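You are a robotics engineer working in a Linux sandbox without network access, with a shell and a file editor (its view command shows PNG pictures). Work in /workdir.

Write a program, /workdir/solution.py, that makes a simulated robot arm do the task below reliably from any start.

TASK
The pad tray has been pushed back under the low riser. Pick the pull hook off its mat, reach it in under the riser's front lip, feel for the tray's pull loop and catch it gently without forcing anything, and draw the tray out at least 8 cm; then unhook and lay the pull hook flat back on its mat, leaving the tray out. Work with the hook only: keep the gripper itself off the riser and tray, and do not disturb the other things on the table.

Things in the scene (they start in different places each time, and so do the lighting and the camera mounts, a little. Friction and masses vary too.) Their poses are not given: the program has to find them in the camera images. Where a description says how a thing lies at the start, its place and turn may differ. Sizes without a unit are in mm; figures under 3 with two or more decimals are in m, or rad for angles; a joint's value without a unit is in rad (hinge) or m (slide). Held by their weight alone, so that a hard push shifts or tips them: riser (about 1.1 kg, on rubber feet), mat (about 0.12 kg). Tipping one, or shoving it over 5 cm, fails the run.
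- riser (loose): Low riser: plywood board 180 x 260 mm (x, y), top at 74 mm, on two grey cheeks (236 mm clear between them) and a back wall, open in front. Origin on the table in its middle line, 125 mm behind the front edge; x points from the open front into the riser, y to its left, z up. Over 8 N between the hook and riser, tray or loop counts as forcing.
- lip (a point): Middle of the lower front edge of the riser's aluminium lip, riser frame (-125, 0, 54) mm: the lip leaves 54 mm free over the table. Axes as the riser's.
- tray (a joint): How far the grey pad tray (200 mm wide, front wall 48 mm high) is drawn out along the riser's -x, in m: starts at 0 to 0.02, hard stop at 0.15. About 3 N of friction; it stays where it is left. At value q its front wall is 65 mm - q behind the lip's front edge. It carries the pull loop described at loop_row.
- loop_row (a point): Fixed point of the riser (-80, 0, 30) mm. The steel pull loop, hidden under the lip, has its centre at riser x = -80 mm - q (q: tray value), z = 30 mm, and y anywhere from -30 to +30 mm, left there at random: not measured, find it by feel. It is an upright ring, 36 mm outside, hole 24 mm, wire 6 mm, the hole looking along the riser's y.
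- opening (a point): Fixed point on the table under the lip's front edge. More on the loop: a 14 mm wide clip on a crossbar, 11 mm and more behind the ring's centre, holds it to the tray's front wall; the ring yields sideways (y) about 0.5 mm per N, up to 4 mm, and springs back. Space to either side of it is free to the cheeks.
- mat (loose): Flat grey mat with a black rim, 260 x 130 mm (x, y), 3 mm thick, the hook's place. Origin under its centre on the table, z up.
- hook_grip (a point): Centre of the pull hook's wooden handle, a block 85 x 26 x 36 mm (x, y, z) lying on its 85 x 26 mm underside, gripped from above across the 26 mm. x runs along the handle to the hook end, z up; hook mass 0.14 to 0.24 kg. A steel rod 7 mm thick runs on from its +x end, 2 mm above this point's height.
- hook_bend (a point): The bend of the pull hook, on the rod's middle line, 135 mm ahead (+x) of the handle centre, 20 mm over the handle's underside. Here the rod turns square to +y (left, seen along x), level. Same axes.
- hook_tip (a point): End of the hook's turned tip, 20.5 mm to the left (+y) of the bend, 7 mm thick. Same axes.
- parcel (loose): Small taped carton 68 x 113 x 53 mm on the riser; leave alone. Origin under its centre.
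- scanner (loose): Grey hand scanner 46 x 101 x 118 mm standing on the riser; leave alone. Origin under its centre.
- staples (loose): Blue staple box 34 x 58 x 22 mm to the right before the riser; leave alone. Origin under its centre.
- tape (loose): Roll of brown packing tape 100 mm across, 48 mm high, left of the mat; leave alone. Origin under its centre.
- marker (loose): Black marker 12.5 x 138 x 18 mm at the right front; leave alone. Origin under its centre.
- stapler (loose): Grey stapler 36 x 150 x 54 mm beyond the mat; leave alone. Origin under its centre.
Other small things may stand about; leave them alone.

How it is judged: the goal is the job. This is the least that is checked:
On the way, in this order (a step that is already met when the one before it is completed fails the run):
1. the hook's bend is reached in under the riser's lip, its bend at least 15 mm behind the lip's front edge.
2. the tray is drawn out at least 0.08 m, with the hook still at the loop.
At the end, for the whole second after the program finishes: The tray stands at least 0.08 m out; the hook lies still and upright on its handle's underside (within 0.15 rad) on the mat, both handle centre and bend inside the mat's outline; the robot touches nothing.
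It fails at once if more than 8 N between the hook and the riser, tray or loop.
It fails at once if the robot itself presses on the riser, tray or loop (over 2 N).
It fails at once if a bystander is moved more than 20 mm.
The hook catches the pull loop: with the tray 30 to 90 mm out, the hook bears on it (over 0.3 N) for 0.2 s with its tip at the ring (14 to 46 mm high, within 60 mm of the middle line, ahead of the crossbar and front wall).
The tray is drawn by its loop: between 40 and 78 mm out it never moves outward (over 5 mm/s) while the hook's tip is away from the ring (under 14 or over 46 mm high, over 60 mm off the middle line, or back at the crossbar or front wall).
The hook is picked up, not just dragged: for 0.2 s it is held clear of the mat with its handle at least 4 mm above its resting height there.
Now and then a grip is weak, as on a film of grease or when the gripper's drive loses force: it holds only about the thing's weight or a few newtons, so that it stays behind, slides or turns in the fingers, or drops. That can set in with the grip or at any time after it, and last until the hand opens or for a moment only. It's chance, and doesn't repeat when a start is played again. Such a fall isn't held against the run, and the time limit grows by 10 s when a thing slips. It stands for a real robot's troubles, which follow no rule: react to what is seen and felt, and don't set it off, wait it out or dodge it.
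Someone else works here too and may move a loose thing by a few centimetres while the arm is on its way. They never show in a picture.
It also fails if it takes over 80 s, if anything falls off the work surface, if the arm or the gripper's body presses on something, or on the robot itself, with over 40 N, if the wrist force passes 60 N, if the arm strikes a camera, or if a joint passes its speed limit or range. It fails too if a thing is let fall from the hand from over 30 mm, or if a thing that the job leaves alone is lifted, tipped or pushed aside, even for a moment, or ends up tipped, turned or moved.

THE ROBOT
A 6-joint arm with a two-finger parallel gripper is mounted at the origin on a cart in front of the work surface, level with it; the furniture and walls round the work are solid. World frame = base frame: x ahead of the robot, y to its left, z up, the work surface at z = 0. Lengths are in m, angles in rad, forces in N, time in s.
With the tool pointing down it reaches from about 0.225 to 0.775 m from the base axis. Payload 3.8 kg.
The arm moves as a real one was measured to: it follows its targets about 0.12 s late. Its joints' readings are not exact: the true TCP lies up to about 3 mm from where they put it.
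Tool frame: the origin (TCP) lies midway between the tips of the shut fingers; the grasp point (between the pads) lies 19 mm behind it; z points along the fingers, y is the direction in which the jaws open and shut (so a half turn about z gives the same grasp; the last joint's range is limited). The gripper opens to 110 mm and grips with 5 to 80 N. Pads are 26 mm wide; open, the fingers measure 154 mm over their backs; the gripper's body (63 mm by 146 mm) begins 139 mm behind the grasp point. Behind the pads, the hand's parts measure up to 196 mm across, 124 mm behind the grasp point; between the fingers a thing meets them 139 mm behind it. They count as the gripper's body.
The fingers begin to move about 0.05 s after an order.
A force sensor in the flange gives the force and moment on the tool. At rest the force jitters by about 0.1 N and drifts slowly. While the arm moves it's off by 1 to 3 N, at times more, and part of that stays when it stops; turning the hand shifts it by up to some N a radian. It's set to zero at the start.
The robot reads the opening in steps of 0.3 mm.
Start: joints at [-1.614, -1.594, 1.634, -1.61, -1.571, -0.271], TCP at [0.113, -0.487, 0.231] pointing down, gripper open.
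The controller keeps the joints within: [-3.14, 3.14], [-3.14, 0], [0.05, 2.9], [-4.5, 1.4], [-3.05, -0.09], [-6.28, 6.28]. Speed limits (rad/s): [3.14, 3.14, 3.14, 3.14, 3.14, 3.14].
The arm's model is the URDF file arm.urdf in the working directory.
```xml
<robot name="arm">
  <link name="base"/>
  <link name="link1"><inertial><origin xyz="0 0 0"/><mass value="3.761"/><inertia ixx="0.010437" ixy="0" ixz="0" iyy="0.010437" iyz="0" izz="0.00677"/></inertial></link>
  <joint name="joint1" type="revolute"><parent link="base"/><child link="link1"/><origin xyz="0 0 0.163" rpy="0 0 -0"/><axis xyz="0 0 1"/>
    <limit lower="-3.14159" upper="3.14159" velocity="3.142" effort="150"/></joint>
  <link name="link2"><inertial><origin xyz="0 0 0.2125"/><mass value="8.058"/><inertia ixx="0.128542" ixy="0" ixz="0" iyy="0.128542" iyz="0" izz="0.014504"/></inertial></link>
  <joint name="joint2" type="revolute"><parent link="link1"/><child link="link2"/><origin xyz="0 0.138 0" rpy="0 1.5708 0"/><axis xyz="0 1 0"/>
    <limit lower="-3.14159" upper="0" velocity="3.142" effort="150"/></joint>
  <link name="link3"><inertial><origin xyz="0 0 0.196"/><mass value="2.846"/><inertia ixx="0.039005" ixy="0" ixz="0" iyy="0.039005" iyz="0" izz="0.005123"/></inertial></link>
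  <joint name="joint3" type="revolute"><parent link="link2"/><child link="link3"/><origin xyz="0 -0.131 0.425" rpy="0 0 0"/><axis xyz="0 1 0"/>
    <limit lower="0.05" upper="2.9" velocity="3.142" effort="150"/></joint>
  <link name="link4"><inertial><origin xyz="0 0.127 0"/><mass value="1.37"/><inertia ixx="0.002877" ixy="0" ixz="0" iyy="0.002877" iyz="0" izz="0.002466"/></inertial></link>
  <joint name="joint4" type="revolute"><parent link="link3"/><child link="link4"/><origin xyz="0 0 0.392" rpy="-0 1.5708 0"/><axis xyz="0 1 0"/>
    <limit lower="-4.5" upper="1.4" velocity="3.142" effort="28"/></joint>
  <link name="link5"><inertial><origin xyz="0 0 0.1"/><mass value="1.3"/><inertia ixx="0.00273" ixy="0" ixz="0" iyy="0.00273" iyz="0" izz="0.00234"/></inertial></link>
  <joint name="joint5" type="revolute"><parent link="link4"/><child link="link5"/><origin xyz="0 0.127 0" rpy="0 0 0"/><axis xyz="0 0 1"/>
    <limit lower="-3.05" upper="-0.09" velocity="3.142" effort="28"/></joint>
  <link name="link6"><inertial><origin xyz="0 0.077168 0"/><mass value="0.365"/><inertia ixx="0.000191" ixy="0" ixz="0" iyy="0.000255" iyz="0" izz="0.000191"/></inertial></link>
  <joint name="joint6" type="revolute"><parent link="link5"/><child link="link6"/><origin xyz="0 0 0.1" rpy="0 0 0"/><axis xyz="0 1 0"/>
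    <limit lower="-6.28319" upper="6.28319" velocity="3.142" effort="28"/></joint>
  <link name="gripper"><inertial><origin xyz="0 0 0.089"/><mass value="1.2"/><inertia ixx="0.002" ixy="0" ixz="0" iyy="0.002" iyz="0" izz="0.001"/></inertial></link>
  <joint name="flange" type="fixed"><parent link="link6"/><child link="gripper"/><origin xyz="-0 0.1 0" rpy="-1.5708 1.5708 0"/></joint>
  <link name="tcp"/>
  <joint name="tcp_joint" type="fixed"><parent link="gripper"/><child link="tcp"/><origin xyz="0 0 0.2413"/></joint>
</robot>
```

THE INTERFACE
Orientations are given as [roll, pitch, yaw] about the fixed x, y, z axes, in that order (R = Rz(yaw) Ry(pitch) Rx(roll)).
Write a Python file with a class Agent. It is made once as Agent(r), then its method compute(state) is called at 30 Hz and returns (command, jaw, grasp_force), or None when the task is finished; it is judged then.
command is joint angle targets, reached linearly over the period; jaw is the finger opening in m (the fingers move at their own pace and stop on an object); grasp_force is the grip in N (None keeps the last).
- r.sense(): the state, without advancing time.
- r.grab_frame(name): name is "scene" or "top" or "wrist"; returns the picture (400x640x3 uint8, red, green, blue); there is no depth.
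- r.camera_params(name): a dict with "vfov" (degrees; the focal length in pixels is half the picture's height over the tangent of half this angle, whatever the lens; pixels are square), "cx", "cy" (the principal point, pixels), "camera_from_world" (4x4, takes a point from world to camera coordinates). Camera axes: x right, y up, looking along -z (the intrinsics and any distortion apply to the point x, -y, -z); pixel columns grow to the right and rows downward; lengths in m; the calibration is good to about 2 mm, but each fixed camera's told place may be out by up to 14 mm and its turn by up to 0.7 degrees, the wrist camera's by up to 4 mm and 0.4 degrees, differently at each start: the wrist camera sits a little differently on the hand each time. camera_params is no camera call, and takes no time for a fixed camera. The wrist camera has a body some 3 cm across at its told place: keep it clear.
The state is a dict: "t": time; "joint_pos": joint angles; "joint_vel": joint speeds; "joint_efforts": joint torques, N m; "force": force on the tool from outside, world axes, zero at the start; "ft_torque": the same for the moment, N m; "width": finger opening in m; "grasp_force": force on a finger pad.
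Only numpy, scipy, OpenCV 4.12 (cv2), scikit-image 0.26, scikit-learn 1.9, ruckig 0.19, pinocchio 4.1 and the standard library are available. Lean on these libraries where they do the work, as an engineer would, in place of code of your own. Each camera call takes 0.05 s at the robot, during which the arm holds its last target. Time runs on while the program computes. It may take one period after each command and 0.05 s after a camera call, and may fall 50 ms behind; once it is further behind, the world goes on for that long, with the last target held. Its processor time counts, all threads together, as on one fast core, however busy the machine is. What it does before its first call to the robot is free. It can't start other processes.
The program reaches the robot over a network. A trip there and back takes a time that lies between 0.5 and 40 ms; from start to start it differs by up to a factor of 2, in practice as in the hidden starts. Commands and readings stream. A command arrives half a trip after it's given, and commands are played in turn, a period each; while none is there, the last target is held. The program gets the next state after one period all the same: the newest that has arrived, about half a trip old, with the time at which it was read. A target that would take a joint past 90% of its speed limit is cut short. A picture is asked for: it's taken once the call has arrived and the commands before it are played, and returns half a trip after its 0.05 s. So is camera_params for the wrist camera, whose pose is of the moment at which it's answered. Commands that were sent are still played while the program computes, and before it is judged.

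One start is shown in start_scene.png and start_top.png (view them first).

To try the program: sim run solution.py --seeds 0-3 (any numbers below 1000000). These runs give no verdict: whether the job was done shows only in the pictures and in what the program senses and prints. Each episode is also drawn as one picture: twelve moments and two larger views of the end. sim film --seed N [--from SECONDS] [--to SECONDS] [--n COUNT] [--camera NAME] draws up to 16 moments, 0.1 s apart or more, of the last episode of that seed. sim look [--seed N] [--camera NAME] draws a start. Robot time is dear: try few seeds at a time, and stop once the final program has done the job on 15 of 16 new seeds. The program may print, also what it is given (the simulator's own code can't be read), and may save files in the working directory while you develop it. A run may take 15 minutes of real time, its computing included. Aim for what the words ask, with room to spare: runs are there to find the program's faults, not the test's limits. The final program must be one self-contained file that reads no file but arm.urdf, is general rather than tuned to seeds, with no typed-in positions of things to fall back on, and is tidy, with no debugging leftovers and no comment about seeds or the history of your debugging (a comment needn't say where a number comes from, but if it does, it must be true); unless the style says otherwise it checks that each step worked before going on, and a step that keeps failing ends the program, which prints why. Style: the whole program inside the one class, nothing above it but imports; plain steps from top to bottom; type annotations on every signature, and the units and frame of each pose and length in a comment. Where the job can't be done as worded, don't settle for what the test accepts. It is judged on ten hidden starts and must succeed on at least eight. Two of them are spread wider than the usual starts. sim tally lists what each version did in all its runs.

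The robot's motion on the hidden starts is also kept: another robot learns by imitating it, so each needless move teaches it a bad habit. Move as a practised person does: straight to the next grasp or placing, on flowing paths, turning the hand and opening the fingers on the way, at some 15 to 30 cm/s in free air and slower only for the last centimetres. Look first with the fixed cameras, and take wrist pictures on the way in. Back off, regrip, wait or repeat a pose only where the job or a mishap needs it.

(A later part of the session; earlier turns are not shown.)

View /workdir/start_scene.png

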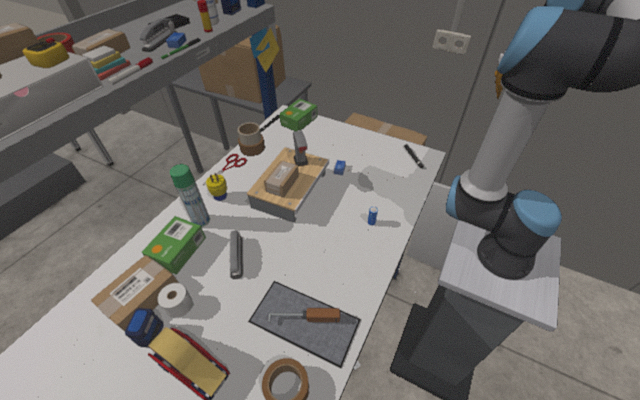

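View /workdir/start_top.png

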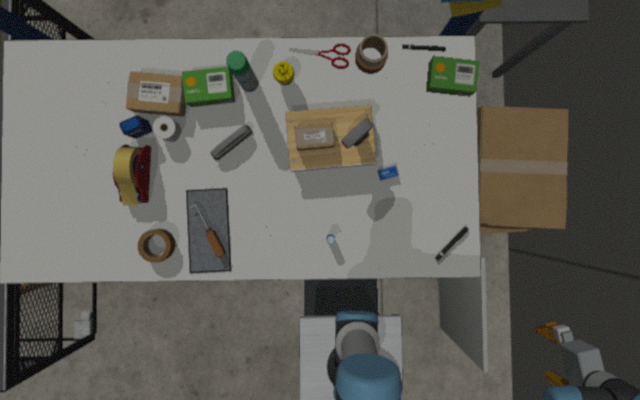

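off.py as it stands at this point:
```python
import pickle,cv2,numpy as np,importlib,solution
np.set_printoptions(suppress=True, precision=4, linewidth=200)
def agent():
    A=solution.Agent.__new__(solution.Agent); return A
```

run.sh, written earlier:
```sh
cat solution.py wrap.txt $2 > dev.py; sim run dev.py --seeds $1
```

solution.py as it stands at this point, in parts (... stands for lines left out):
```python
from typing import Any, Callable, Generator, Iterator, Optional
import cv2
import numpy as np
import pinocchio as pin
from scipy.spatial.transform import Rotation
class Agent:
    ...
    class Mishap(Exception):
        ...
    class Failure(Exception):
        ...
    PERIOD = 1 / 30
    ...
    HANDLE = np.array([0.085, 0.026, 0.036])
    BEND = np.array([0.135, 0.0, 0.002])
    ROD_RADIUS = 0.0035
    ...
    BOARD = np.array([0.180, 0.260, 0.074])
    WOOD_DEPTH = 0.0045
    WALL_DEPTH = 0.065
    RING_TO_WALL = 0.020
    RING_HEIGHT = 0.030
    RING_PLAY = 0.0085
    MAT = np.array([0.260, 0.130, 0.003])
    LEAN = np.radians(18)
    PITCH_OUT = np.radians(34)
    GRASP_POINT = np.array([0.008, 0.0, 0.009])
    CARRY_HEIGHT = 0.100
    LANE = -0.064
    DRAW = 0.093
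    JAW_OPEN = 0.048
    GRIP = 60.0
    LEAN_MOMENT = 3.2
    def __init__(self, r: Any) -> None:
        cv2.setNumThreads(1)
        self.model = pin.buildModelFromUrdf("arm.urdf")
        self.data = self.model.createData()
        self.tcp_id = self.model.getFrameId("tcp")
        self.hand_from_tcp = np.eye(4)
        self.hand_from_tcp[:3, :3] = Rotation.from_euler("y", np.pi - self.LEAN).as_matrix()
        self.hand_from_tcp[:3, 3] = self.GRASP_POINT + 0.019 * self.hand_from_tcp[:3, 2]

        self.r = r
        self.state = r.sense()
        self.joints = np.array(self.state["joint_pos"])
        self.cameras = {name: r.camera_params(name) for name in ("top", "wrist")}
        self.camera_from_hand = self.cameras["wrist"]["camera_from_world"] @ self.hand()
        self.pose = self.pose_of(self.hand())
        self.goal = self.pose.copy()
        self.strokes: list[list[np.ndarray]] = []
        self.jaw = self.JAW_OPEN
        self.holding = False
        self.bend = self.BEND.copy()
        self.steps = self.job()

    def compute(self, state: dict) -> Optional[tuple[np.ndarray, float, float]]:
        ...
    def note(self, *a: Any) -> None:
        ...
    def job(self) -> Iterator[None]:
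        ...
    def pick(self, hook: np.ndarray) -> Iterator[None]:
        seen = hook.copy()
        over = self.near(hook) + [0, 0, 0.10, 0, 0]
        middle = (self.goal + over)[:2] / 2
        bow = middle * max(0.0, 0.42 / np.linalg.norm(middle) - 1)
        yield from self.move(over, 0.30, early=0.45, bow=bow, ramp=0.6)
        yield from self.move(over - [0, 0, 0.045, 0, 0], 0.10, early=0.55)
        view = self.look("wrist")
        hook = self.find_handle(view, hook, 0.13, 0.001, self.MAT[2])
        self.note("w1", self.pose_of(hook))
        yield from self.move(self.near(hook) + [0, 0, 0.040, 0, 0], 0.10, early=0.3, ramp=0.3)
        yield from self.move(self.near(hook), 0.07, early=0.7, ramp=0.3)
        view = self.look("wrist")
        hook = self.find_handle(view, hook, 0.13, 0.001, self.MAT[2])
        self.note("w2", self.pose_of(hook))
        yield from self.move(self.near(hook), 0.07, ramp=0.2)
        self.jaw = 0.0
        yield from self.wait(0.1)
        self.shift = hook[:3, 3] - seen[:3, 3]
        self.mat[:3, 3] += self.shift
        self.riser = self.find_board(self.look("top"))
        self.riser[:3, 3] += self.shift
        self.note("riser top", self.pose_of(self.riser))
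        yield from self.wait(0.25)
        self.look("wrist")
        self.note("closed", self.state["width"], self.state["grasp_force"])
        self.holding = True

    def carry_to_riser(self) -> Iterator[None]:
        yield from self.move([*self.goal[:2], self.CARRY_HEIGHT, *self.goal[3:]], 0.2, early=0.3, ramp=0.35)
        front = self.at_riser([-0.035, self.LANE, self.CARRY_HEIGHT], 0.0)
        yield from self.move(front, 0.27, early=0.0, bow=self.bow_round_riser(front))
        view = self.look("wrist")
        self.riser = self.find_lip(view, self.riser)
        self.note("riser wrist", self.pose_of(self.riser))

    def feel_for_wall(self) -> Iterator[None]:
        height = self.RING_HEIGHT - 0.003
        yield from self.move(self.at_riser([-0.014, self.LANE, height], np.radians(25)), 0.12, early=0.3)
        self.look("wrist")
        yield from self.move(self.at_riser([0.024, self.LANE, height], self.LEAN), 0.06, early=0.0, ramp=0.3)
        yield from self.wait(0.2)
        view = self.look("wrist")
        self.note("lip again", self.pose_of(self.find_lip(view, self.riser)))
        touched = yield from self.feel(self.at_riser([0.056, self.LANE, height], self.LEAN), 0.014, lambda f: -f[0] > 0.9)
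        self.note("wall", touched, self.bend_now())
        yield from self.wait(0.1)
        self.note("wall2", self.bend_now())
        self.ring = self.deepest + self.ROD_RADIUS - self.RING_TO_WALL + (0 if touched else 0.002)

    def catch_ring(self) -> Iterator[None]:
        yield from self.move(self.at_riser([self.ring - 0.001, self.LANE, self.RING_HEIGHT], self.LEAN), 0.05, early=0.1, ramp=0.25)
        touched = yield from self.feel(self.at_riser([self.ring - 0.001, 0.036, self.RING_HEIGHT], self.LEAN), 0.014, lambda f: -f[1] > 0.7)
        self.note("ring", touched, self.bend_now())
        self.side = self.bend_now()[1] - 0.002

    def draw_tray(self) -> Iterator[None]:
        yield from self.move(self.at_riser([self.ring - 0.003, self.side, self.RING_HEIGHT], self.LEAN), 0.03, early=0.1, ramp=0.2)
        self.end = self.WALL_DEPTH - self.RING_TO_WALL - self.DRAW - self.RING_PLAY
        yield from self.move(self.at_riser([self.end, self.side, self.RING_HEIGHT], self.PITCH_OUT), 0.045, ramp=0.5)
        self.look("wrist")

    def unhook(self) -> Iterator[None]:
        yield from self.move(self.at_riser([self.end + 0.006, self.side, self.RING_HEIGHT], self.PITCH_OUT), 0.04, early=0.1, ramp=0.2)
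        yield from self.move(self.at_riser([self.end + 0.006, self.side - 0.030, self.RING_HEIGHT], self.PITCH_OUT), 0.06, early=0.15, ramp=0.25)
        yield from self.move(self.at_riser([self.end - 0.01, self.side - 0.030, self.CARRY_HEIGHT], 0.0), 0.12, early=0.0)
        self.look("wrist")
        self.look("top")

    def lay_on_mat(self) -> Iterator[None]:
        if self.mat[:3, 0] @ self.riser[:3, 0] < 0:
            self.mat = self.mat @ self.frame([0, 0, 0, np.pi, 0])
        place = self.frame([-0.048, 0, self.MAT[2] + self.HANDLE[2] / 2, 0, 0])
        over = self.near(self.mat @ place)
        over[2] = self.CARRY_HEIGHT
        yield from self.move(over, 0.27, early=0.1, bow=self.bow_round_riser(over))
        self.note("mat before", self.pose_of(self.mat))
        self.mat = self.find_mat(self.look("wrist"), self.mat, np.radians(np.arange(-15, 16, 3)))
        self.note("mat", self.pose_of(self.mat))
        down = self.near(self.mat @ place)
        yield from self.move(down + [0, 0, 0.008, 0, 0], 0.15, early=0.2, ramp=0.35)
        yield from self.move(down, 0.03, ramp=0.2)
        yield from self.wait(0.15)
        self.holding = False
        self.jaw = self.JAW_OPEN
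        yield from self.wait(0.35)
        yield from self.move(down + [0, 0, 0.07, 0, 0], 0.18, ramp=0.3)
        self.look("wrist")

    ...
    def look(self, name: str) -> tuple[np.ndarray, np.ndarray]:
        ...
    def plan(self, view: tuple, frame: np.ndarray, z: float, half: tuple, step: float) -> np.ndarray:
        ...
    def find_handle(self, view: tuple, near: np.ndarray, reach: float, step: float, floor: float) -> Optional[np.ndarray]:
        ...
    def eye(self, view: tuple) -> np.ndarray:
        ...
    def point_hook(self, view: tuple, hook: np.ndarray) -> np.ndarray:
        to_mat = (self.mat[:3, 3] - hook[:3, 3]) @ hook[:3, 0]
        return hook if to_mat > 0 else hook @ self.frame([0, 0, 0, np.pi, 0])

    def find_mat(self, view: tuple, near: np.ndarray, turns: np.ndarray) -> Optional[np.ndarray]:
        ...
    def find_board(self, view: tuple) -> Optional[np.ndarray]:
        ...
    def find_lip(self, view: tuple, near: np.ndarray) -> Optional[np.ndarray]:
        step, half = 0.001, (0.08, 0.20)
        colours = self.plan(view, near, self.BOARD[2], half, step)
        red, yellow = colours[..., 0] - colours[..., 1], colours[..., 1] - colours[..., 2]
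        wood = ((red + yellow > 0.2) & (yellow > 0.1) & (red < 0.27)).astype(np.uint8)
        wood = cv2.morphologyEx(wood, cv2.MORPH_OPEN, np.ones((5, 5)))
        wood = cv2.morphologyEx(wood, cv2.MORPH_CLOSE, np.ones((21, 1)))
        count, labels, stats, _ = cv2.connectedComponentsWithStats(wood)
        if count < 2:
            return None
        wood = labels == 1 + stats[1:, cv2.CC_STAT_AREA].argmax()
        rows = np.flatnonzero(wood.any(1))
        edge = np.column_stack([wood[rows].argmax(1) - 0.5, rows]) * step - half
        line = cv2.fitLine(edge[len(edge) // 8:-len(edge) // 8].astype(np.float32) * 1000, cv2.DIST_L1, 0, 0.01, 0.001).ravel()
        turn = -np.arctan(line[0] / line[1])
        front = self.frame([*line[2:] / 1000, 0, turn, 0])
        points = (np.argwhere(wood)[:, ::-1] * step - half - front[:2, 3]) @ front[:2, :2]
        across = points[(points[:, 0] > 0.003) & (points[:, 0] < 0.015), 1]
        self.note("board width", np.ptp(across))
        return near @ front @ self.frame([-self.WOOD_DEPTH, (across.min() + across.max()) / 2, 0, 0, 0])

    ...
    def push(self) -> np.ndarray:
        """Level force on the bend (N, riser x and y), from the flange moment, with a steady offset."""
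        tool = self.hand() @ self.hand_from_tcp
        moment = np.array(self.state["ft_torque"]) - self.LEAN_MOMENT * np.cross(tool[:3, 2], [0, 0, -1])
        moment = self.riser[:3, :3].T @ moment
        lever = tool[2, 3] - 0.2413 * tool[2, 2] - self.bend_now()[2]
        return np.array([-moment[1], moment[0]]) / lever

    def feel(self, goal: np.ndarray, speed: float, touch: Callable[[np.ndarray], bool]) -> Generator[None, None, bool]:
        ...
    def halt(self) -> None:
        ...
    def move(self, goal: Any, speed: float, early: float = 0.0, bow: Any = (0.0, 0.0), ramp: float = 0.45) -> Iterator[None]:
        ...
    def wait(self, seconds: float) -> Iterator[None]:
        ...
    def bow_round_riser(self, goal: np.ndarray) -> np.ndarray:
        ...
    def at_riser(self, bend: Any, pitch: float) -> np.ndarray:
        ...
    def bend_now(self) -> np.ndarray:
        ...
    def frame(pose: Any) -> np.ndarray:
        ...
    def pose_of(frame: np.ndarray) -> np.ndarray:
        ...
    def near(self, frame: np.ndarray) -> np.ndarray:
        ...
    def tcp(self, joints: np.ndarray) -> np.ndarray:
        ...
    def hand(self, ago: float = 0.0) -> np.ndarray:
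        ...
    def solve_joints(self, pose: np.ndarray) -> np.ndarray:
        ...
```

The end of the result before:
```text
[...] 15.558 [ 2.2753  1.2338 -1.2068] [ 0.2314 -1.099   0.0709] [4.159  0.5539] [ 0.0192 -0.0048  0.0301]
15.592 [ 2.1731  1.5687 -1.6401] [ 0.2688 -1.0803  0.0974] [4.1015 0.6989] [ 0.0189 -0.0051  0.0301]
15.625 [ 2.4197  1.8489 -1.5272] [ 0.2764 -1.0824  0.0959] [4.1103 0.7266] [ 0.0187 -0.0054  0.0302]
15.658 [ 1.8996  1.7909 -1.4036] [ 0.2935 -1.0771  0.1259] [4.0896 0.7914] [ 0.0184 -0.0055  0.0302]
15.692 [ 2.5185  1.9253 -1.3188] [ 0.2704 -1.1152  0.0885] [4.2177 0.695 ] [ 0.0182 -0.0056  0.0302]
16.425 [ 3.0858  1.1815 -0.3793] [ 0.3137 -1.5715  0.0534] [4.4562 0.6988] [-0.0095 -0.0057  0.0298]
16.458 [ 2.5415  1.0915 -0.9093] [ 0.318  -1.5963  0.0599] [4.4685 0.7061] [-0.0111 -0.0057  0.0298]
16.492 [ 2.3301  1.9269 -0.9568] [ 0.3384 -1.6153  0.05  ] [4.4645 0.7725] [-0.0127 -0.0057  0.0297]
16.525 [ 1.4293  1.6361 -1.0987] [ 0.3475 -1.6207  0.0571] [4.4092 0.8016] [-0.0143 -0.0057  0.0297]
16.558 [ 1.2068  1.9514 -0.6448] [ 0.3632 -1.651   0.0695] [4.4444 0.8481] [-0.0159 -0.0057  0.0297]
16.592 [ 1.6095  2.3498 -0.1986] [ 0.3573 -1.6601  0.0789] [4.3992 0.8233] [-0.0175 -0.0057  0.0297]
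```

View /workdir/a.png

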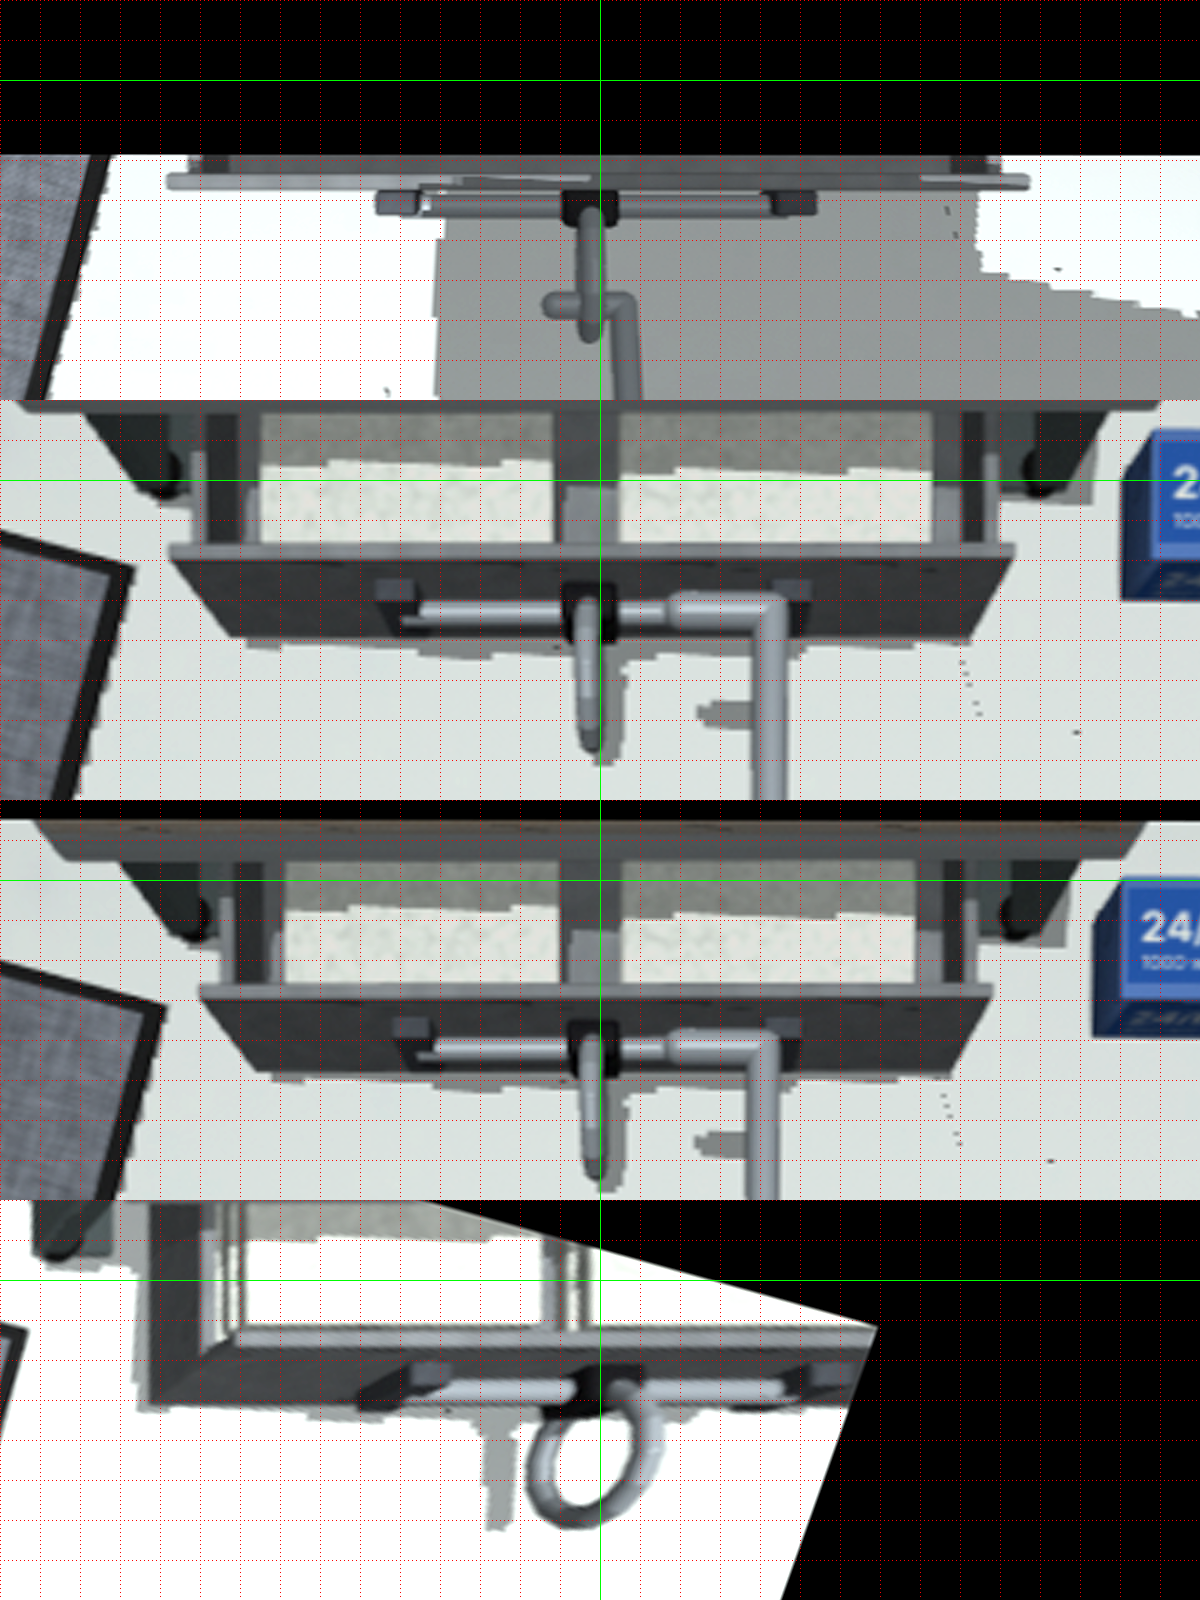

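```bash
cd /workdir; python - <<'E'
from off import *
A=agent();R=[]
for i in (11240,10425):
  L,P,N=pickle.load(open(f'd/r_{i}.pkl','rb'))
  cam=P[0]['cams']['wrist'];f=200/np.tan(np.radians(cam['vfov'])/2);Pm=np.array([[f,0,-cam['cx']],[0,-f,-cam['cy']],[0,0,-1]])@P[0]['cfh'][:3]
  for p in P[4:-1]:
    if p['name']!='wrist':continue
    c=A.plan((p['view'][0],Pm),A.frame([.045,0,0,0,0]),.002,(.125,.04),.0005)
    im=np.clip(np.exp(c)*1.2,0,255).astype('u1')[...,::-1]
    red,yellow=c[...,0]-c[...,1],c[...,1]-c[...,2]
    m=((red > 0.17) & (yellow > 0.1) & (yellow < 2 * red))
    g=c.mean(2)
    pr=np.full((161,501,3),255,'u1')
    for rows,col in (((90,112),(0,0,255)),((48,68),(255,0,0))):
        cv2.polylines(pr,[np.c_[np.arange(501),160-(g[rows[0]:rows[1]].mean(0)-3.5)*80].astype('i4')],0,col)
    R.append(np.hstack([im,np.dstack([m*255]*3).astype('u1'),pr]))
cv2.imwrite('a.png',np.vstack(R))
A=agent();D=pickle.load(open('d/p0_30287.pkl','rb'));cam=D['top'][1]
f=200/np.tan(np.radians(cam['vfov'])/2);Pm=np.array([[f,0,-cam['cx']],[0,-f,-cam['cy']],[0,0,-1]])@cam['camera_from_world'][:3]
def rod(v,h):
    g=A.plan(v,h@A.frame([.09,0,0,0,0]),.002,(.03,.02),.001).mean(2)
    a,b=g[7:-7]-g[:-14],g[7:-7]-g[14:]
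    return np.median(np.minimum(a,b),1).max(),np.median(np.minimum(-a,-b),1).max()
for s in range(48):
    im=cv2.imread(f'lk/top_{s}.png');v=(im[...,::-1].copy(),Pm)
    h=A.find_handle(v,A.frame([.5,.1,0,0,0]),.5,.003,.003)
    A.mat=A.find_mat(v,h,np.radians(np.arange(-90,90,3)));h=A.point_hook(v,h)
    print(s,h[:2,3],np.array(rod(v,h)),np.array(rod(v,h@A.frame([0,0,0,np.pi,0]))))
E
```

View /workdir/a.png

```text
0 [0.425  0.4041] [0.3037 0.3515] [-0.0041 -0.0051]
1 [0.4401 0.2909] [0.15   0.0114] [-0.0018 -0.002 ]
2 [0.54   0.3322] [0.2338 0.2961] [ 0.0053 -0.0048]
3 [0.4836 0.3794] [0.1781 0.2964] [0.0016 0.0007]
4 [0.3829 0.4395] [0.1757 0.3401] [0.002  0.0009]
5 [0.5093 0.2714] [0.1567 0.0784] [-0.0048 -0.0024]
6 [0.4033 0.429 ] [0.1386 0.1448] [-0.0055 -0.0019]
7 [0.4609 0.498 ] [0.1051 0.3325] [-0.001  -0.0115]
8 [0.5014 0.2516] [0.2135 0.1497] [0.0029 0.0027]
9 [0.4493 0.3389] [0.1544 0.0381] [-0.0001  0.0004]
10 [0.4487 0.3527] [0.1694 0.1824] [ 0.0005 -0.0003]
11 [0.3836 0.338 ] [0.2285 0.0127] [-0.0004  0.0028]
12 [0.4205 0.2558] [0.2637 0.0116] [-0.0017 -0.0031]
13 [0.4458 0.419 ] [0.1769 0.1498] [0.0034 0.0012]
14 [0.5367 0.2942] [0.2579 0.0514] [-0.0064 -0.0188]
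15 [0.4235 0.4126] [0.2068 0.058 ] [-0.0022 -0.0023]
16 [0.4755 0.2152] [0.1961 0.0585] [ 0.001  -0.0005]
17 [0.4545 0.394 ] [0.1564 0.2019] [-0.0017 -0.0037]
18 [0.4454 0.2406] [0.2213 0.1242] [0.0217 0.0018]
19 [0.4168 0.2635] [0.1787 0.0186] [0.0012 0.0036]
20 [0.4502 0.3595] [0.3939 0.2976] [ 0.0043 -0.0006]
21 [0.4314 0.3204] [0.0812 0.1168] [0.0044 0.0017]
22 [0.4452 0.3122] [0.3439 0.2273] [-0.0022 -0.0096]
23 [0.4853 0.2908] [0.2536 0.0202] [-0.0061 -0.0018]
24 [0.4306 0.3255] [0.1456 0.231 ] [ 0.001  -0.0016]
25 [0.4485 0.4182] [0.134  0.2638] [0.0013 0.0004]
26 [0.4297 0.306 ] [0.2219 0.0188] [-0.007  -0.0004]
27 [0.4484 0.4744] [0.1462 0.1184] [0.0005 0.0021]
28 [0.5019 0.2847] [0.355  0.0588] [0.0016 0.0029]
29 [0.437  0.2624] [0.283  0.0248] [-0.0016 -0.0032]
30 [0.4506 0.3466] [0.2716 0.285 ] [-0.0003  0.0039]
31 [0.4225 0.3256] [0.1823 0.1121] [-0.0021 -0.0024]
32 [0.3538 0.3531] [0.1342 0.1499] [-0.0048 -0.0034]
33 [0.4502 0.2408] [0.2761 0.2963] [0.0012 0.0012]
34 [0.4178 0.3106] [0.1554 0.0772] [ 0.0013 -0.0022]
35 [0.4949 0.2325] [0.1946 0.2314] [-0.0019 -0.0044]
36 [0.479  0.3265] [0.1985 0.1081] [0.0025 0.1257]
37 [0.4608 0.3491] [0.2008 0.2214] [ 0.0097 -0.0015]
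38 [0.3874 0.3327] [0.19   0.2739] [-0.0008 -0.0006]
39 [0.4536 0.3856] [0.2741 0.2823] [0.0132 0.0021]
40 [0.5065 0.2787] [0.2728 0.2184] [-0.0041 -0.0053]
41 [0.3866 0.4332] [0.3243 0.2825] [-0.0009  0.0033]
42 [0.413  0.4507] [0.214 0.169] [-0.001   0.0039]
43 [0.5349 0.3403] [0.1351 0.086 ] [-0.0022 -0.0024]
44 [0.4483 0.2704] [0.1817 0.0824] [-0.0006  0.0069]
45 [0.4198 0.3741] [0.1538 0.254 ] [0.0138 0.0064]
46 [0.5806 0.2613] [0.1776 0.0363] [ 0.0051 -0.0028]
47 [0.5358 0.2812] [0.2802 0.1892] [-0.0004 -0.001 ]
```

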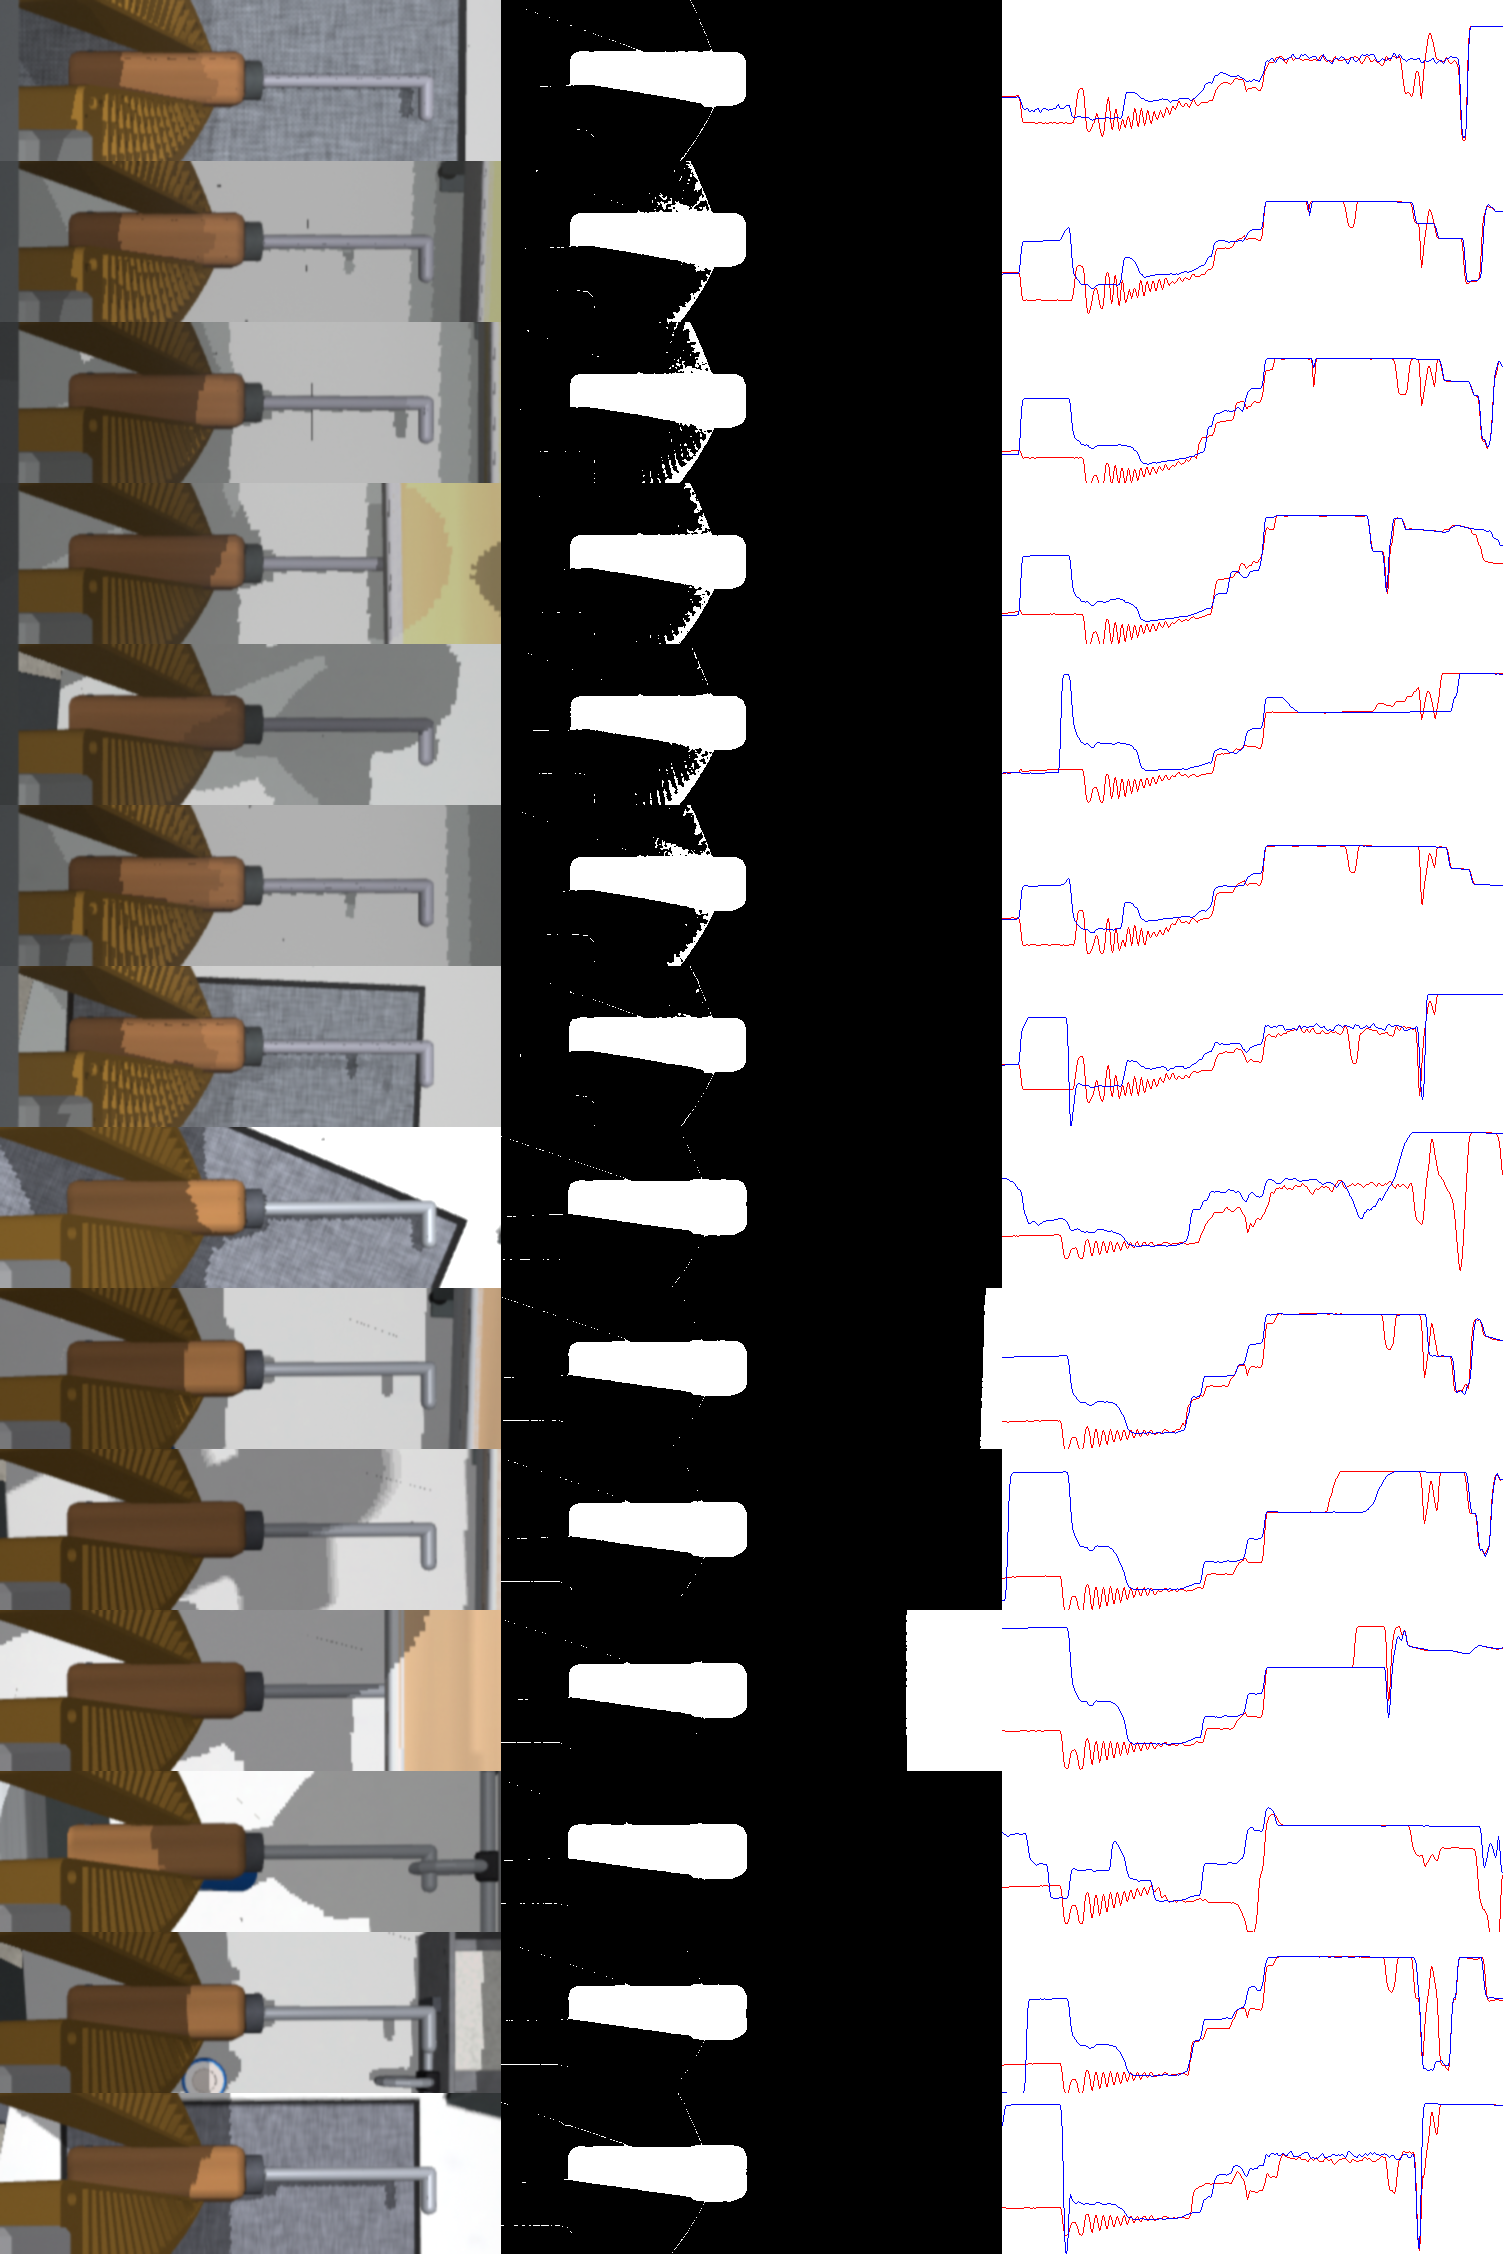

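```bash
cd /workdir; python - <<'E'
s=open('solution.py').read()
def rep(a,b):
    global s
    assert a in s,a
    s=s.replace(a,b)
rep("        self.jaw = self.JAW_OPEN\n        self.holding = False\n        self.bend","        self.jaw = 0.11\n        self.holding = False\n        self.bend")
rep("""        self.note("w1", self.pose_of(hook))
""","""        self.note("w1", self.pose_of(hook))
        self.jaw = self.JAW_OPEN
""")
rep("""        self.look("wrist")
        self.note("closed",""","""        self.note("marks", self.grip_marks(self.look("wrist")))
        self.note("closed",""")
rep("""        self.riser = self.find_lip(view, self.riser)
        self.note("riser wrist", self.pose_of(self.riser))""","""        self.riser = self.find_lip(view, self.riser)
        self.note("riser wrist", self.pose_of(self.riser), self.grip_marks(view))""")
rep("""        self.look("wrist")
        yield from self.move(self.at_riser([0.024, self.LANE, height], self.LEAN), 0.06, early=0.0, ramp=0.3)
        yield from self.wait(0.2)
""","""        yield from self.move(self.at_riser([0.024, self.LANE, height], self.LEAN), 0.06, early=0.0, ramp=0.3)
""")
rep("""        self.note("lip again", self.pose_of(self.find_lip(view, self.riser)))""","""        self.riser = self.find_lip(view, self.riser)
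        self.note("lip again", self.pose_of(self.riser), self.grip_marks(view))""")
rep("[0.056, self.LANE, height], self.LEAN), 0.014, lambda f: -f[0] > 0.9","[0.050, self.LANE, height], self.LEAN), 0.014, lambda f: -f[0] > 0.7")
rep("self.deepest + self.ROD_RADIUS - self.RING_TO_WALL","self.deepest + self.ROD_RADIUS - 0.013")
rep("0.014, lambda f: -f[1] > 0.7","0.02, lambda f: -f[1] > 0.5")
rep("self.RING_HEIGHT - 0.003","self.RING_HEIGHT - 0.001")
rep("0.2413 * tool","0.34 * tool")
rep("""0.045, ramp=0.5)
        self.look("wrist")""","""0.045, ramp=0.5)
        self.note("drawn", self.push(), self.grip_marks(self.look("wrist")))""")
rep("""0.12, early=0.0)
        self.look("wrist")
        self.look("top")
""","""0.12, early=0.25)
""")
rep("""        self.mat = self.find_mat(self.look("wrist"), self.mat, np.radians(np.arange(-15, 16, 3)))
        self.note("mat", self.pose_of(self.mat))""","""        view = self.look("wrist")
        self.mat = self.find_mat(view, self.mat, np.radians(np.arange(-15, 16, 3)))
        self.note("mat", self.pose_of(self.mat), self.grip_marks(view), self.state["width"])""")
rep("""        to_mat = (self.mat[:3, 3] - hook[:3, 3]) @ hook[:3, 0]
        return hook if to_mat > 0 else hook @ self.frame([0, 0, 0, np.pi, 0])
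""","""        ends, scores = (hook, hook @ self.frame([0, 0, 0, np.pi, 0])), []
        for end in ends:
            grey = self.plan(view, end @ self.frame([0.09, 0, 0, 0, 0]), self.BEND[2], (0.03, 0.02), 0.001).mean(2)
            left, right = grey[7:-7] - grey[:-14], grey[7:-7] - grey[14:]
            scores.append(1.5 * np.median(np.minimum(left, right), 1).max() + np.median(np.minimum(-left, -right), 1).max())
        return ends[int(np.argmax(scores))]

    def grip_marks(self, view: tuple) -> np.ndarray:
        step, half = 0.0005, (0.11, 0.02)
        colours = self.plan(view, self.hand(0.05), self.HANDLE[2] / 2 - 0.004, half, step)
        red, yellow = colours[..., 0] - colours[..., 1], colours[..., 1] - colours[..., 2]
        mask = cv2.morphologyEx(((red > 0.22) & (yellow > 0.1) & (yellow < 1.7 * red)).astype(np.uint8), cv2.MORPH_OPEN, np.ones((9, 9)))
        count, labels, stats, _ = cv2.connectedComponentsWithStats(mask)
        if count < 2:
            return np.full(3, np.nan)
        rows, columns = np.nonzero(labels == 1 + stats[1:, cv2.CC_STAT_AREA].argmax())
        side = rows[columns > columns.max() - 16].mean()
        return np.array([columns.min(), columns.max(), side]) * step - [half[0], half[0], half[1]]
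""")
open('solution.py','w').write(s)
E
bash run.sh 0-11 > log1.txt; grep -v -e "drawn, pic" -e "mat score" -e "printed" -e "board width" -e wall2 -e "mat before" log1.txt
```

```text
seed 0: ran (21.97 s)
  peaks (forces smoothed over 0.04 s; joint_speed as a share of its limit): {'wrist_N': 40.73, 'joint_speed': 0.32}
    0.02 top [ 0.425   0.404   0.021   0.4609 -0.    ] [ 0.4612  0.3918  0.      0.1468 -0.    ]
    3.77 w1 [ 0.4144  0.3986  0.021   0.481  -0.    ]
    4.28 w2 [ 0.414   0.3983  0.021   0.4833 -0.    ]
    5.08 riser top [ 0.619   0.0783  0.     -0.1526 -0.    ]
    5.50 marks [-0.042   0.042  -0.0009]
    5.50 closed 0.023688 59.98049475623702
    7.75 riser wrist [ 0.6211  0.0835  0.     -0.1184 -0.    ] [-0.0415  0.042  -0.001 ]
    9.32 lip again [ 0.6219  0.0843  0.     -0.1464 -0.    ] [-0.0415  0.042  -0.0009]
    10.49 wall True [ 0.0385 -0.0641  0.0287]
    12.69 ring True [ 0.0278 -0.033   0.0298]
    15.07 drawn [ 2.1635 -0.6929] [-0.041   0.0425 -0.0008]
    18.41 mat [ 0.4472  0.3857  0.      0.1468 -0.    ] [-0.041   0.0425 -0.0006] 0.022842
    id 11202
seed 1: ran (24.84 s)
  peaks (forces smoothed over 0.04 s; joint_speed as a share of its limit): {'wrist_N': 4.81, 'joint_speed': 0.31}
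    0.02 top [ 0.4012  0.2837  0.021  -0.1363 -0.    ] [ 0.472   0.2921  0.     -0.0316 -0.    ]
    3.38 w1 [ 0.409   0.2708  0.021  -0.1133 -0.    ]
    3.89 w2 [ 0.4094  0.2697  0.021  -0.1135 -0.    ]
    4.69 riser top [ 0.6127  0.0095  0.      0.1313 -0.    ]
    5.12 marks [-0.043   0.041   0.0027]
    5.12 closed 0.023688 59.98888983787765
    7.34 riser wrist [ 0.6093  0.0052  0.      0.1583 -0.    ] [-0.0425  0.0405  0.0025]
    8.93 lip again [ 0.6133  0.0064  0.      0.1506 -0.    ] [-0.0425  0.0405  0.0026]
    11.06 wall True [ 0.0473 -0.064   0.0288]
    15.39 ring True [0.0366 0.0096 0.0298]
    17.98 drawn [3.0942 0.272 ] [-0.043   0.0405  0.0031]
    21.28 mat [ 0.4742  0.2783  0.     -0.0316 -0.    ] [-0.043   0.041   0.0027] 0.023688
    id 11231
seed 2: ran (24.87 s)
  peaks (forces smoothed over 0.04 s; joint_speed as a share of its limit): {'wrist_N': 6.47, 'joint_speed': 0.39}
    0.02 top [ 0.5324  0.3277  0.021  -0.7301 -0.    ] [ 0.5433  0.3219  0.     -0.2589 -0.    ]
    3.72 w1 [ 0.5199  0.3237  0.021  -0.7089 -0.    ]
    4.23 w2 [ 0.5193  0.323   0.021  -0.7039 -0.    ]
    5.03 riser top [ 0.6279  0.0177  0.     -0.1283 -0.    ]
    5.47 marks [-0.042   0.0415 -0.0008]
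    5.47 closed 0.023688 59.99992142282281
    7.72 riser wrist [ 0.6263  0.0171  0.     -0.1037 -0.    ] [-0.0415  0.0415 -0.0007]
    9.30 lip again [ 0.6271  0.0177  0.     -0.1145 -0.    ] [-0.0415  0.0415 -0.0007]
    11.17 wall True [ 0.0472 -0.064   0.0288]
    15.40 ring True [0.0365 0.0074 0.0298]
    17.98 drawn [3.0354 0.1052] [-0.042   0.0415 -0.0006]
    21.30 mat [ 0.5266  0.3151  0.     -0.2589 -0.    ] [-0.0415  0.0415 -0.0006] 0.023688
    id 11679
seed 3: stopped at 22.95 s: the force at the wrist passed 60 N (22.95 s)
  peaks (forces smoothed over 0.04 s; joint_speed as a share of its limit): {'wrist_N': 60.98, 'joint_speed': 0.33}
    0.02 top [ 0.4602  0.3647  0.021  -0.2113 -0.    ] [ 0.4985  0.3718  0.     -0.2113 -0.    ]
    3.72 w1 [ 0.4602  0.3768  0.021  -0.1835 -0.    ]
    4.23 w2 [ 0.4607  0.3766  0.021  -0.1857 -0.    ]
    5.03 riser top [ 0.6079  0.0278  0.      0.0263 -0.    ]
    5.47 marks [-0.0425  0.0415 -0.0001]
    5.47 closed 0.024534000000000004 25.866440534591675
    7.95 riser wrist [ 0.6071  0.027   0.      0.0431 -0.    ] [-0.0425  0.042  -0.0001]
    9.53 lip again [ 0.608   0.027   0.      0.0431 -0.    ] [-0.0425  0.042  -0.    ]
    11.77 wall False [ 0.0498 -0.0639  0.0287]
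    15.60 ring True [0.0411 0.0002 0.0298]
    18.25 drawn [2.9218 0.1615] [-0.0385  0.043   0.0004]
    21.87 mat [ 0.5013  0.3802  0.     -0.159  -0.    ] [-0.039   0.043   0.0004] 0.022560000000000004
seed 4: ran (26.86 s)
  peaks (forces smoothed over 0.04 s; joint_speed as a share of its limit): {'wrist_N': 42.46, 'joint_speed': 0.33}
    0.02 top [ 0.3932  0.4217  0.021  -0.2227 -0.    ] [ 0.4231  0.418   0.     -0.2227 -0.    ]
    3.84 w1 [ 0.4007  0.4189  0.021  -0.1772 -0.    ]
    4.36 w2 [ 0.4016  0.4185  0.021  -0.1813 -0.    ]
    5.16 riser top [ 0.6506 -0.0665  0.     -0.1326 -0.    ]
    5.59 marks [-0.042   0.0405  0.0003]
    5.59 closed 0.023688 59.9949704525352
    8.47 riser wrist [ 0.6547 -0.0702  0.     -0.123  -0.    ] [-0.041   0.0405  0.0004]
    10.06 lip again [ 0.6547 -0.0702  0.     -0.123  -0.    ] [-0.041   0.0405  0.0005]
    12.22 wall False [ 0.0498 -0.064   0.0287]
    16.66 ring True [0.0411 0.0122 0.0298]
    19.31 drawn [ 3.6341 -0.1311] [-0.0405  0.0405  0.0003]
    23.29 mat [ 0.4338  0.4112  0.     -0.1704 -0.    ] [-0.0415  0.0405  0.0005] 0.022842
    id 11240
seed 5: ran (25.64 s)
  peaks (forces smoothed over 0.04 s; joint_speed as a share of its limit): {'wrist_N': 4.37, 'joint_speed': 0.34}
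    0.02 top [ 0.4979  0.2583  0.021  -0.4371 -0.    ] [ 0.5325  0.2686  0.     -0.28   -0.    ]
    3.45 w1 [ 0.4996  0.2582  0.021  -0.4104 -0.    ]
    3.97 w2 [ 0.5001  0.2569  0.021  -0.4091 -0.    ]
    4.77 riser top [ 0.5906 -0.0709  0.     -0.0713 -0.    ]
    5.19 marks [-0.0425  0.041  -0.001 ]
    5.19 closed 0.023688 59.997246572966105
    7.58 riser wrist [ 0.5954 -0.075   0.     -0.0489 -0.    ] [-0.042  0.041 -0.001]
    9.15 lip again [ 0.5964 -0.0746  0.     -0.0489 -0.    ] [-0.0425  0.041  -0.001 ]
    10.98 wall True [ 0.0459 -0.064   0.0288]
    16.08 ring True [0.0353 0.025  0.0298]
    18.63 drawn [ 2.9676 -0.7791] [-0.0425  0.041  -0.0009]
    22.08 mat [ 0.5355  0.2701  0.     -0.28   -0.    ] [-0.043  0.041 -0.001] 0.023688
    id 10804
seed 6: ran (26.71 s)
  peaks (forces smoothed over 0.04 s; joint_speed as a share of its limit): {'wrist_N': 6.12, 'joint_speed': 0.43}
    0.02 top [ 0.3646  0.4022  0.021  -0.4607 -0.    ] [ 0.4344  0.4078  0.     -0.0942 -0.    ]
    3.72 w1 [ 0.3642  0.4124  0.021  -0.4411 -0.    ]
    4.23 w2 [ 0.366   0.4115  0.021  -0.441  -0.    ]
    5.03 riser top [ 0.5273  0.0358  0.     -0.0308 -0.    ]
    5.46 marks [-0.0425  0.042  -0.0014]
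    5.46 closed 0.023688 59.990633211200475
    8.01 riser wrist [ 0.5252  0.0304  0.     -0.0308 -0.    ] [-0.0425  0.042  -0.0015]
    9.58 lip again [ 0.5264  0.0307  0.     -0.0207 -0.    ] [-0.0425  0.042  -0.0014]
    11.88 wall False [ 0.0498 -0.064   0.0288]
    16.92 ring True [0.0412 0.0243 0.0298]
    19.57 drawn [2.2944 0.268 ] [-0.0425  0.042  -0.0014]
    23.15 mat [ 0.4354  0.4141  0.     -0.0942 -0.    ] [-0.043   0.042  -0.0014] 0.023688
    id 6884
seed 7: ran (24.82 s)
  peaks (forces smoothed over 0.04 s; joint_speed as a share of its limit): {'wrist_N': 51.11, 'joint_speed': 0.76}
    0.01 top [ 0.4392  0.4538  0.021  -2.4628 -0.    ] [ 0.4284  0.4528  0.      0.2076 -0.    ]
    3.95 w1 [ 0.442  0.459  0.021 -2.452 -0.   ]
    4.46 w2 [ 0.4422  0.4579  0.021  -2.4532 -0.    ]
    5.26 riser top [ 0.5667  0.1438  0.     -0.0739 -0.    ]
    5.66 marks [-0.0415  0.042   0.0011]
    5.66 closed 0.023688 59.99654709255992
    8.17 riser wrist [ 0.5587  0.1418  0.     -0.0645 -0.    ] [-0.0415  0.042   0.0009]
    9.73 lip again [ 0.5607  0.1417  0.     -0.0645 -0.    ] [-0.0415  0.042   0.001 ]
    11.93 wall True [ 0.0493 -0.064   0.0287]
    15.30 ring True [ 0.0387 -0.0096  0.0298]
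    17.91 drawn [2.7382 0.4946] [-0.0405  0.0425  0.0013]
    21.27 mat [ 0.4233  0.4522  0.      0.2076 -0.    ] [-0.0405  0.0425  0.0013] 0.022842
    id 7770
seed 8: ran (23.28 s)
  peaks (forces smoothed over 0.04 s; joint_speed as a share of its limit): {'wrist_N': 6.93, 'joint_speed': 0.31}
    0.01 top [ 0.4951  0.2261  0.021  -0.1298 -0.    ] [ 0.5673  0.2228  0.     -0.0774 -0.    ]
    3.32 w1 [ 0.4935  0.2331  0.021  -0.1112 -0.    ]
    3.82 w2 [ 0.493   0.2331  0.021  -0.1095 -0.    ]
    4.62 riser top [ 0.6112 -0.061   0.      0.0831 -0.    ]
    5.03 marks [-0.042   0.042   0.0009]
    5.03 closed 0.023688 59.98499020784948
    7.33 riser wrist [ 0.6129 -0.0627  0.      0.1037 -0.    ] [-0.0415  0.042   0.0009]
    8.90 lip again [ 0.6142 -0.0614  0.      0.0955 -0.    ] [-0.0415  0.0425  0.001 ]
    11.03 wall True [ 0.0495 -0.0639  0.0287]
    13.63 ring True [ 0.0389 -0.0248  0.0298]
    16.23 drawn [3.1098 0.2767] [-0.0415  0.0425  0.001 ]
    19.74 mat [ 0.5624  0.233   0.     -0.0774 -0.    ] [-0.0425  0.0425  0.0009] 0.023688
    id 9846
seed 9: ran (26.03 s)
  peaks (forces smoothed over 0.04 s; joint_speed as a share of its limit): {'wrist_N': 5.86, 'joint_speed': 0.3}
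    0.02 top [ 0.4396  0.3474  0.021   0.5981 -0.    ] [ 0.5058  0.3888  0.      0.2316 -0.    ]
    3.62 w1 [ 0.4261  0.3412  0.021   0.6188 -0.    ]
    4.12 w2 [ 0.4252  0.3391  0.021   0.6115 -0.    ]
    4.92 riser top [ 0.6262 -0.0257  0.      0.078  -0.    ]
    5.36 marks [-0.042  0.042 -0.002]
    5.36 closed 0.023688 59.969540455713286
    7.93 riser wrist [ 0.6295 -0.0268  0.      0.1026 -0.    ] [-0.042   0.0415 -0.0022]
    9.52 lip again [ 0.6271 -0.0264  0.      0.0947 -0.    ] [-0.0415  0.041  -0.0021]
    11.48 wall False [ 0.0498 -0.0639  0.0287]
    16.15 ring True [0.0411 0.017  0.0297]
    18.80 drawn [3.0454 0.1708] [-0.042   0.0375 -0.0039]
    22.48 mat [ 0.4884  0.3798  0.      0.284  -0.    ] [-0.0425  0.042  -0.0018] 0.023688
    id 11308
seed 10: ran (24.32 s)
  peaks (forces smoothed over 0.04 s; joint_speed as a share of its limit): {'wrist_N': 4.03, 'joint_speed': 0.32}
    0.01 top [ 0.4304  0.3293  0.021   0.2742 -0.    ] [ 0.493   0.3064  0.      0.1695 -0.    ]
    3.55 w1 [ 0.4289  0.3257  0.021   0.2955 -0.    ]
    4.06 w2 [ 0.4289  0.3257  0.021   0.2957 -0.    ]
    4.86 riser top [ 0.6208  0.0245  0.     -0.1049 -0.    ]
    5.26 marks [-0.0415  0.041   0.0029]
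    5.26 closed 0.023688 59.9820879413528
    7.47 riser wrist [ 0.6215  0.0243  0.     -0.0971 -0.    ] [-0.0415  0.041   0.0029]
    9.03 lip again [ 0.6233  0.0241  0.     -0.0904 -0.    ] [-0.042   0.041   0.0028]
    10.80 wall True [ 0.0437 -0.064   0.0288]
    15.03 ring True [0.033  0.0078 0.0298]
    17.51 drawn [2.9131 0.3513] [-0.042   0.041   0.0028]
    20.64 mat [ 0.5506  0.3129  0.      0.2218 -0.    ] [-0.0415  0.041   0.0029] 0.023688
    id 9647
seed 11: ran (23.96 s)
  peaks (forces smoothed over 0.04 s; joint_speed as a share of its limit): {'wrist_N': 5.74, 'joint_speed': 0.41}
    0.02 top [ 0.3713  0.3218  0.021  -0.2159 -0.    ] [ 0.4295  0.3213  0.     -0.2159 -0.    ]
    3.44 w1 [ 0.3847  0.325   0.021  -0.2043 -0.    ]
    3.96 w2 [ 0.3874  0.3232  0.021  -0.1997 -0.    ]
    4.76 riser top [ 0.5172 -0.0855  0.     -0.1419 -0.    ]
    5.18 marks [-0.043   0.04   -0.0014]
    5.18 closed 0.023688 59.990147108264864
    7.80 riser wrist [ 0.5113 -0.091   0.     -0.1194 -0.    ] [-0.043   0.04   -0.0013]
    9.38 lip again [ 0.5132 -0.0896  0.     -0.1272 -0.    ] [-0.0425  0.04   -0.0013]
    11.08 wall True [ 0.0436 -0.0643  0.0288]
    14.15 ring True [ 0.033  -0.0156  0.0299]
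    16.63 drawn [2.8354 0.2695] [-0.043   0.04   -0.0013]
    20.41 mat [ 0.4456  0.3227  0.     -0.2159 -0.    ] [-0.043   0.04   -0.0013] 0.023688
    id 9236
12 run
```

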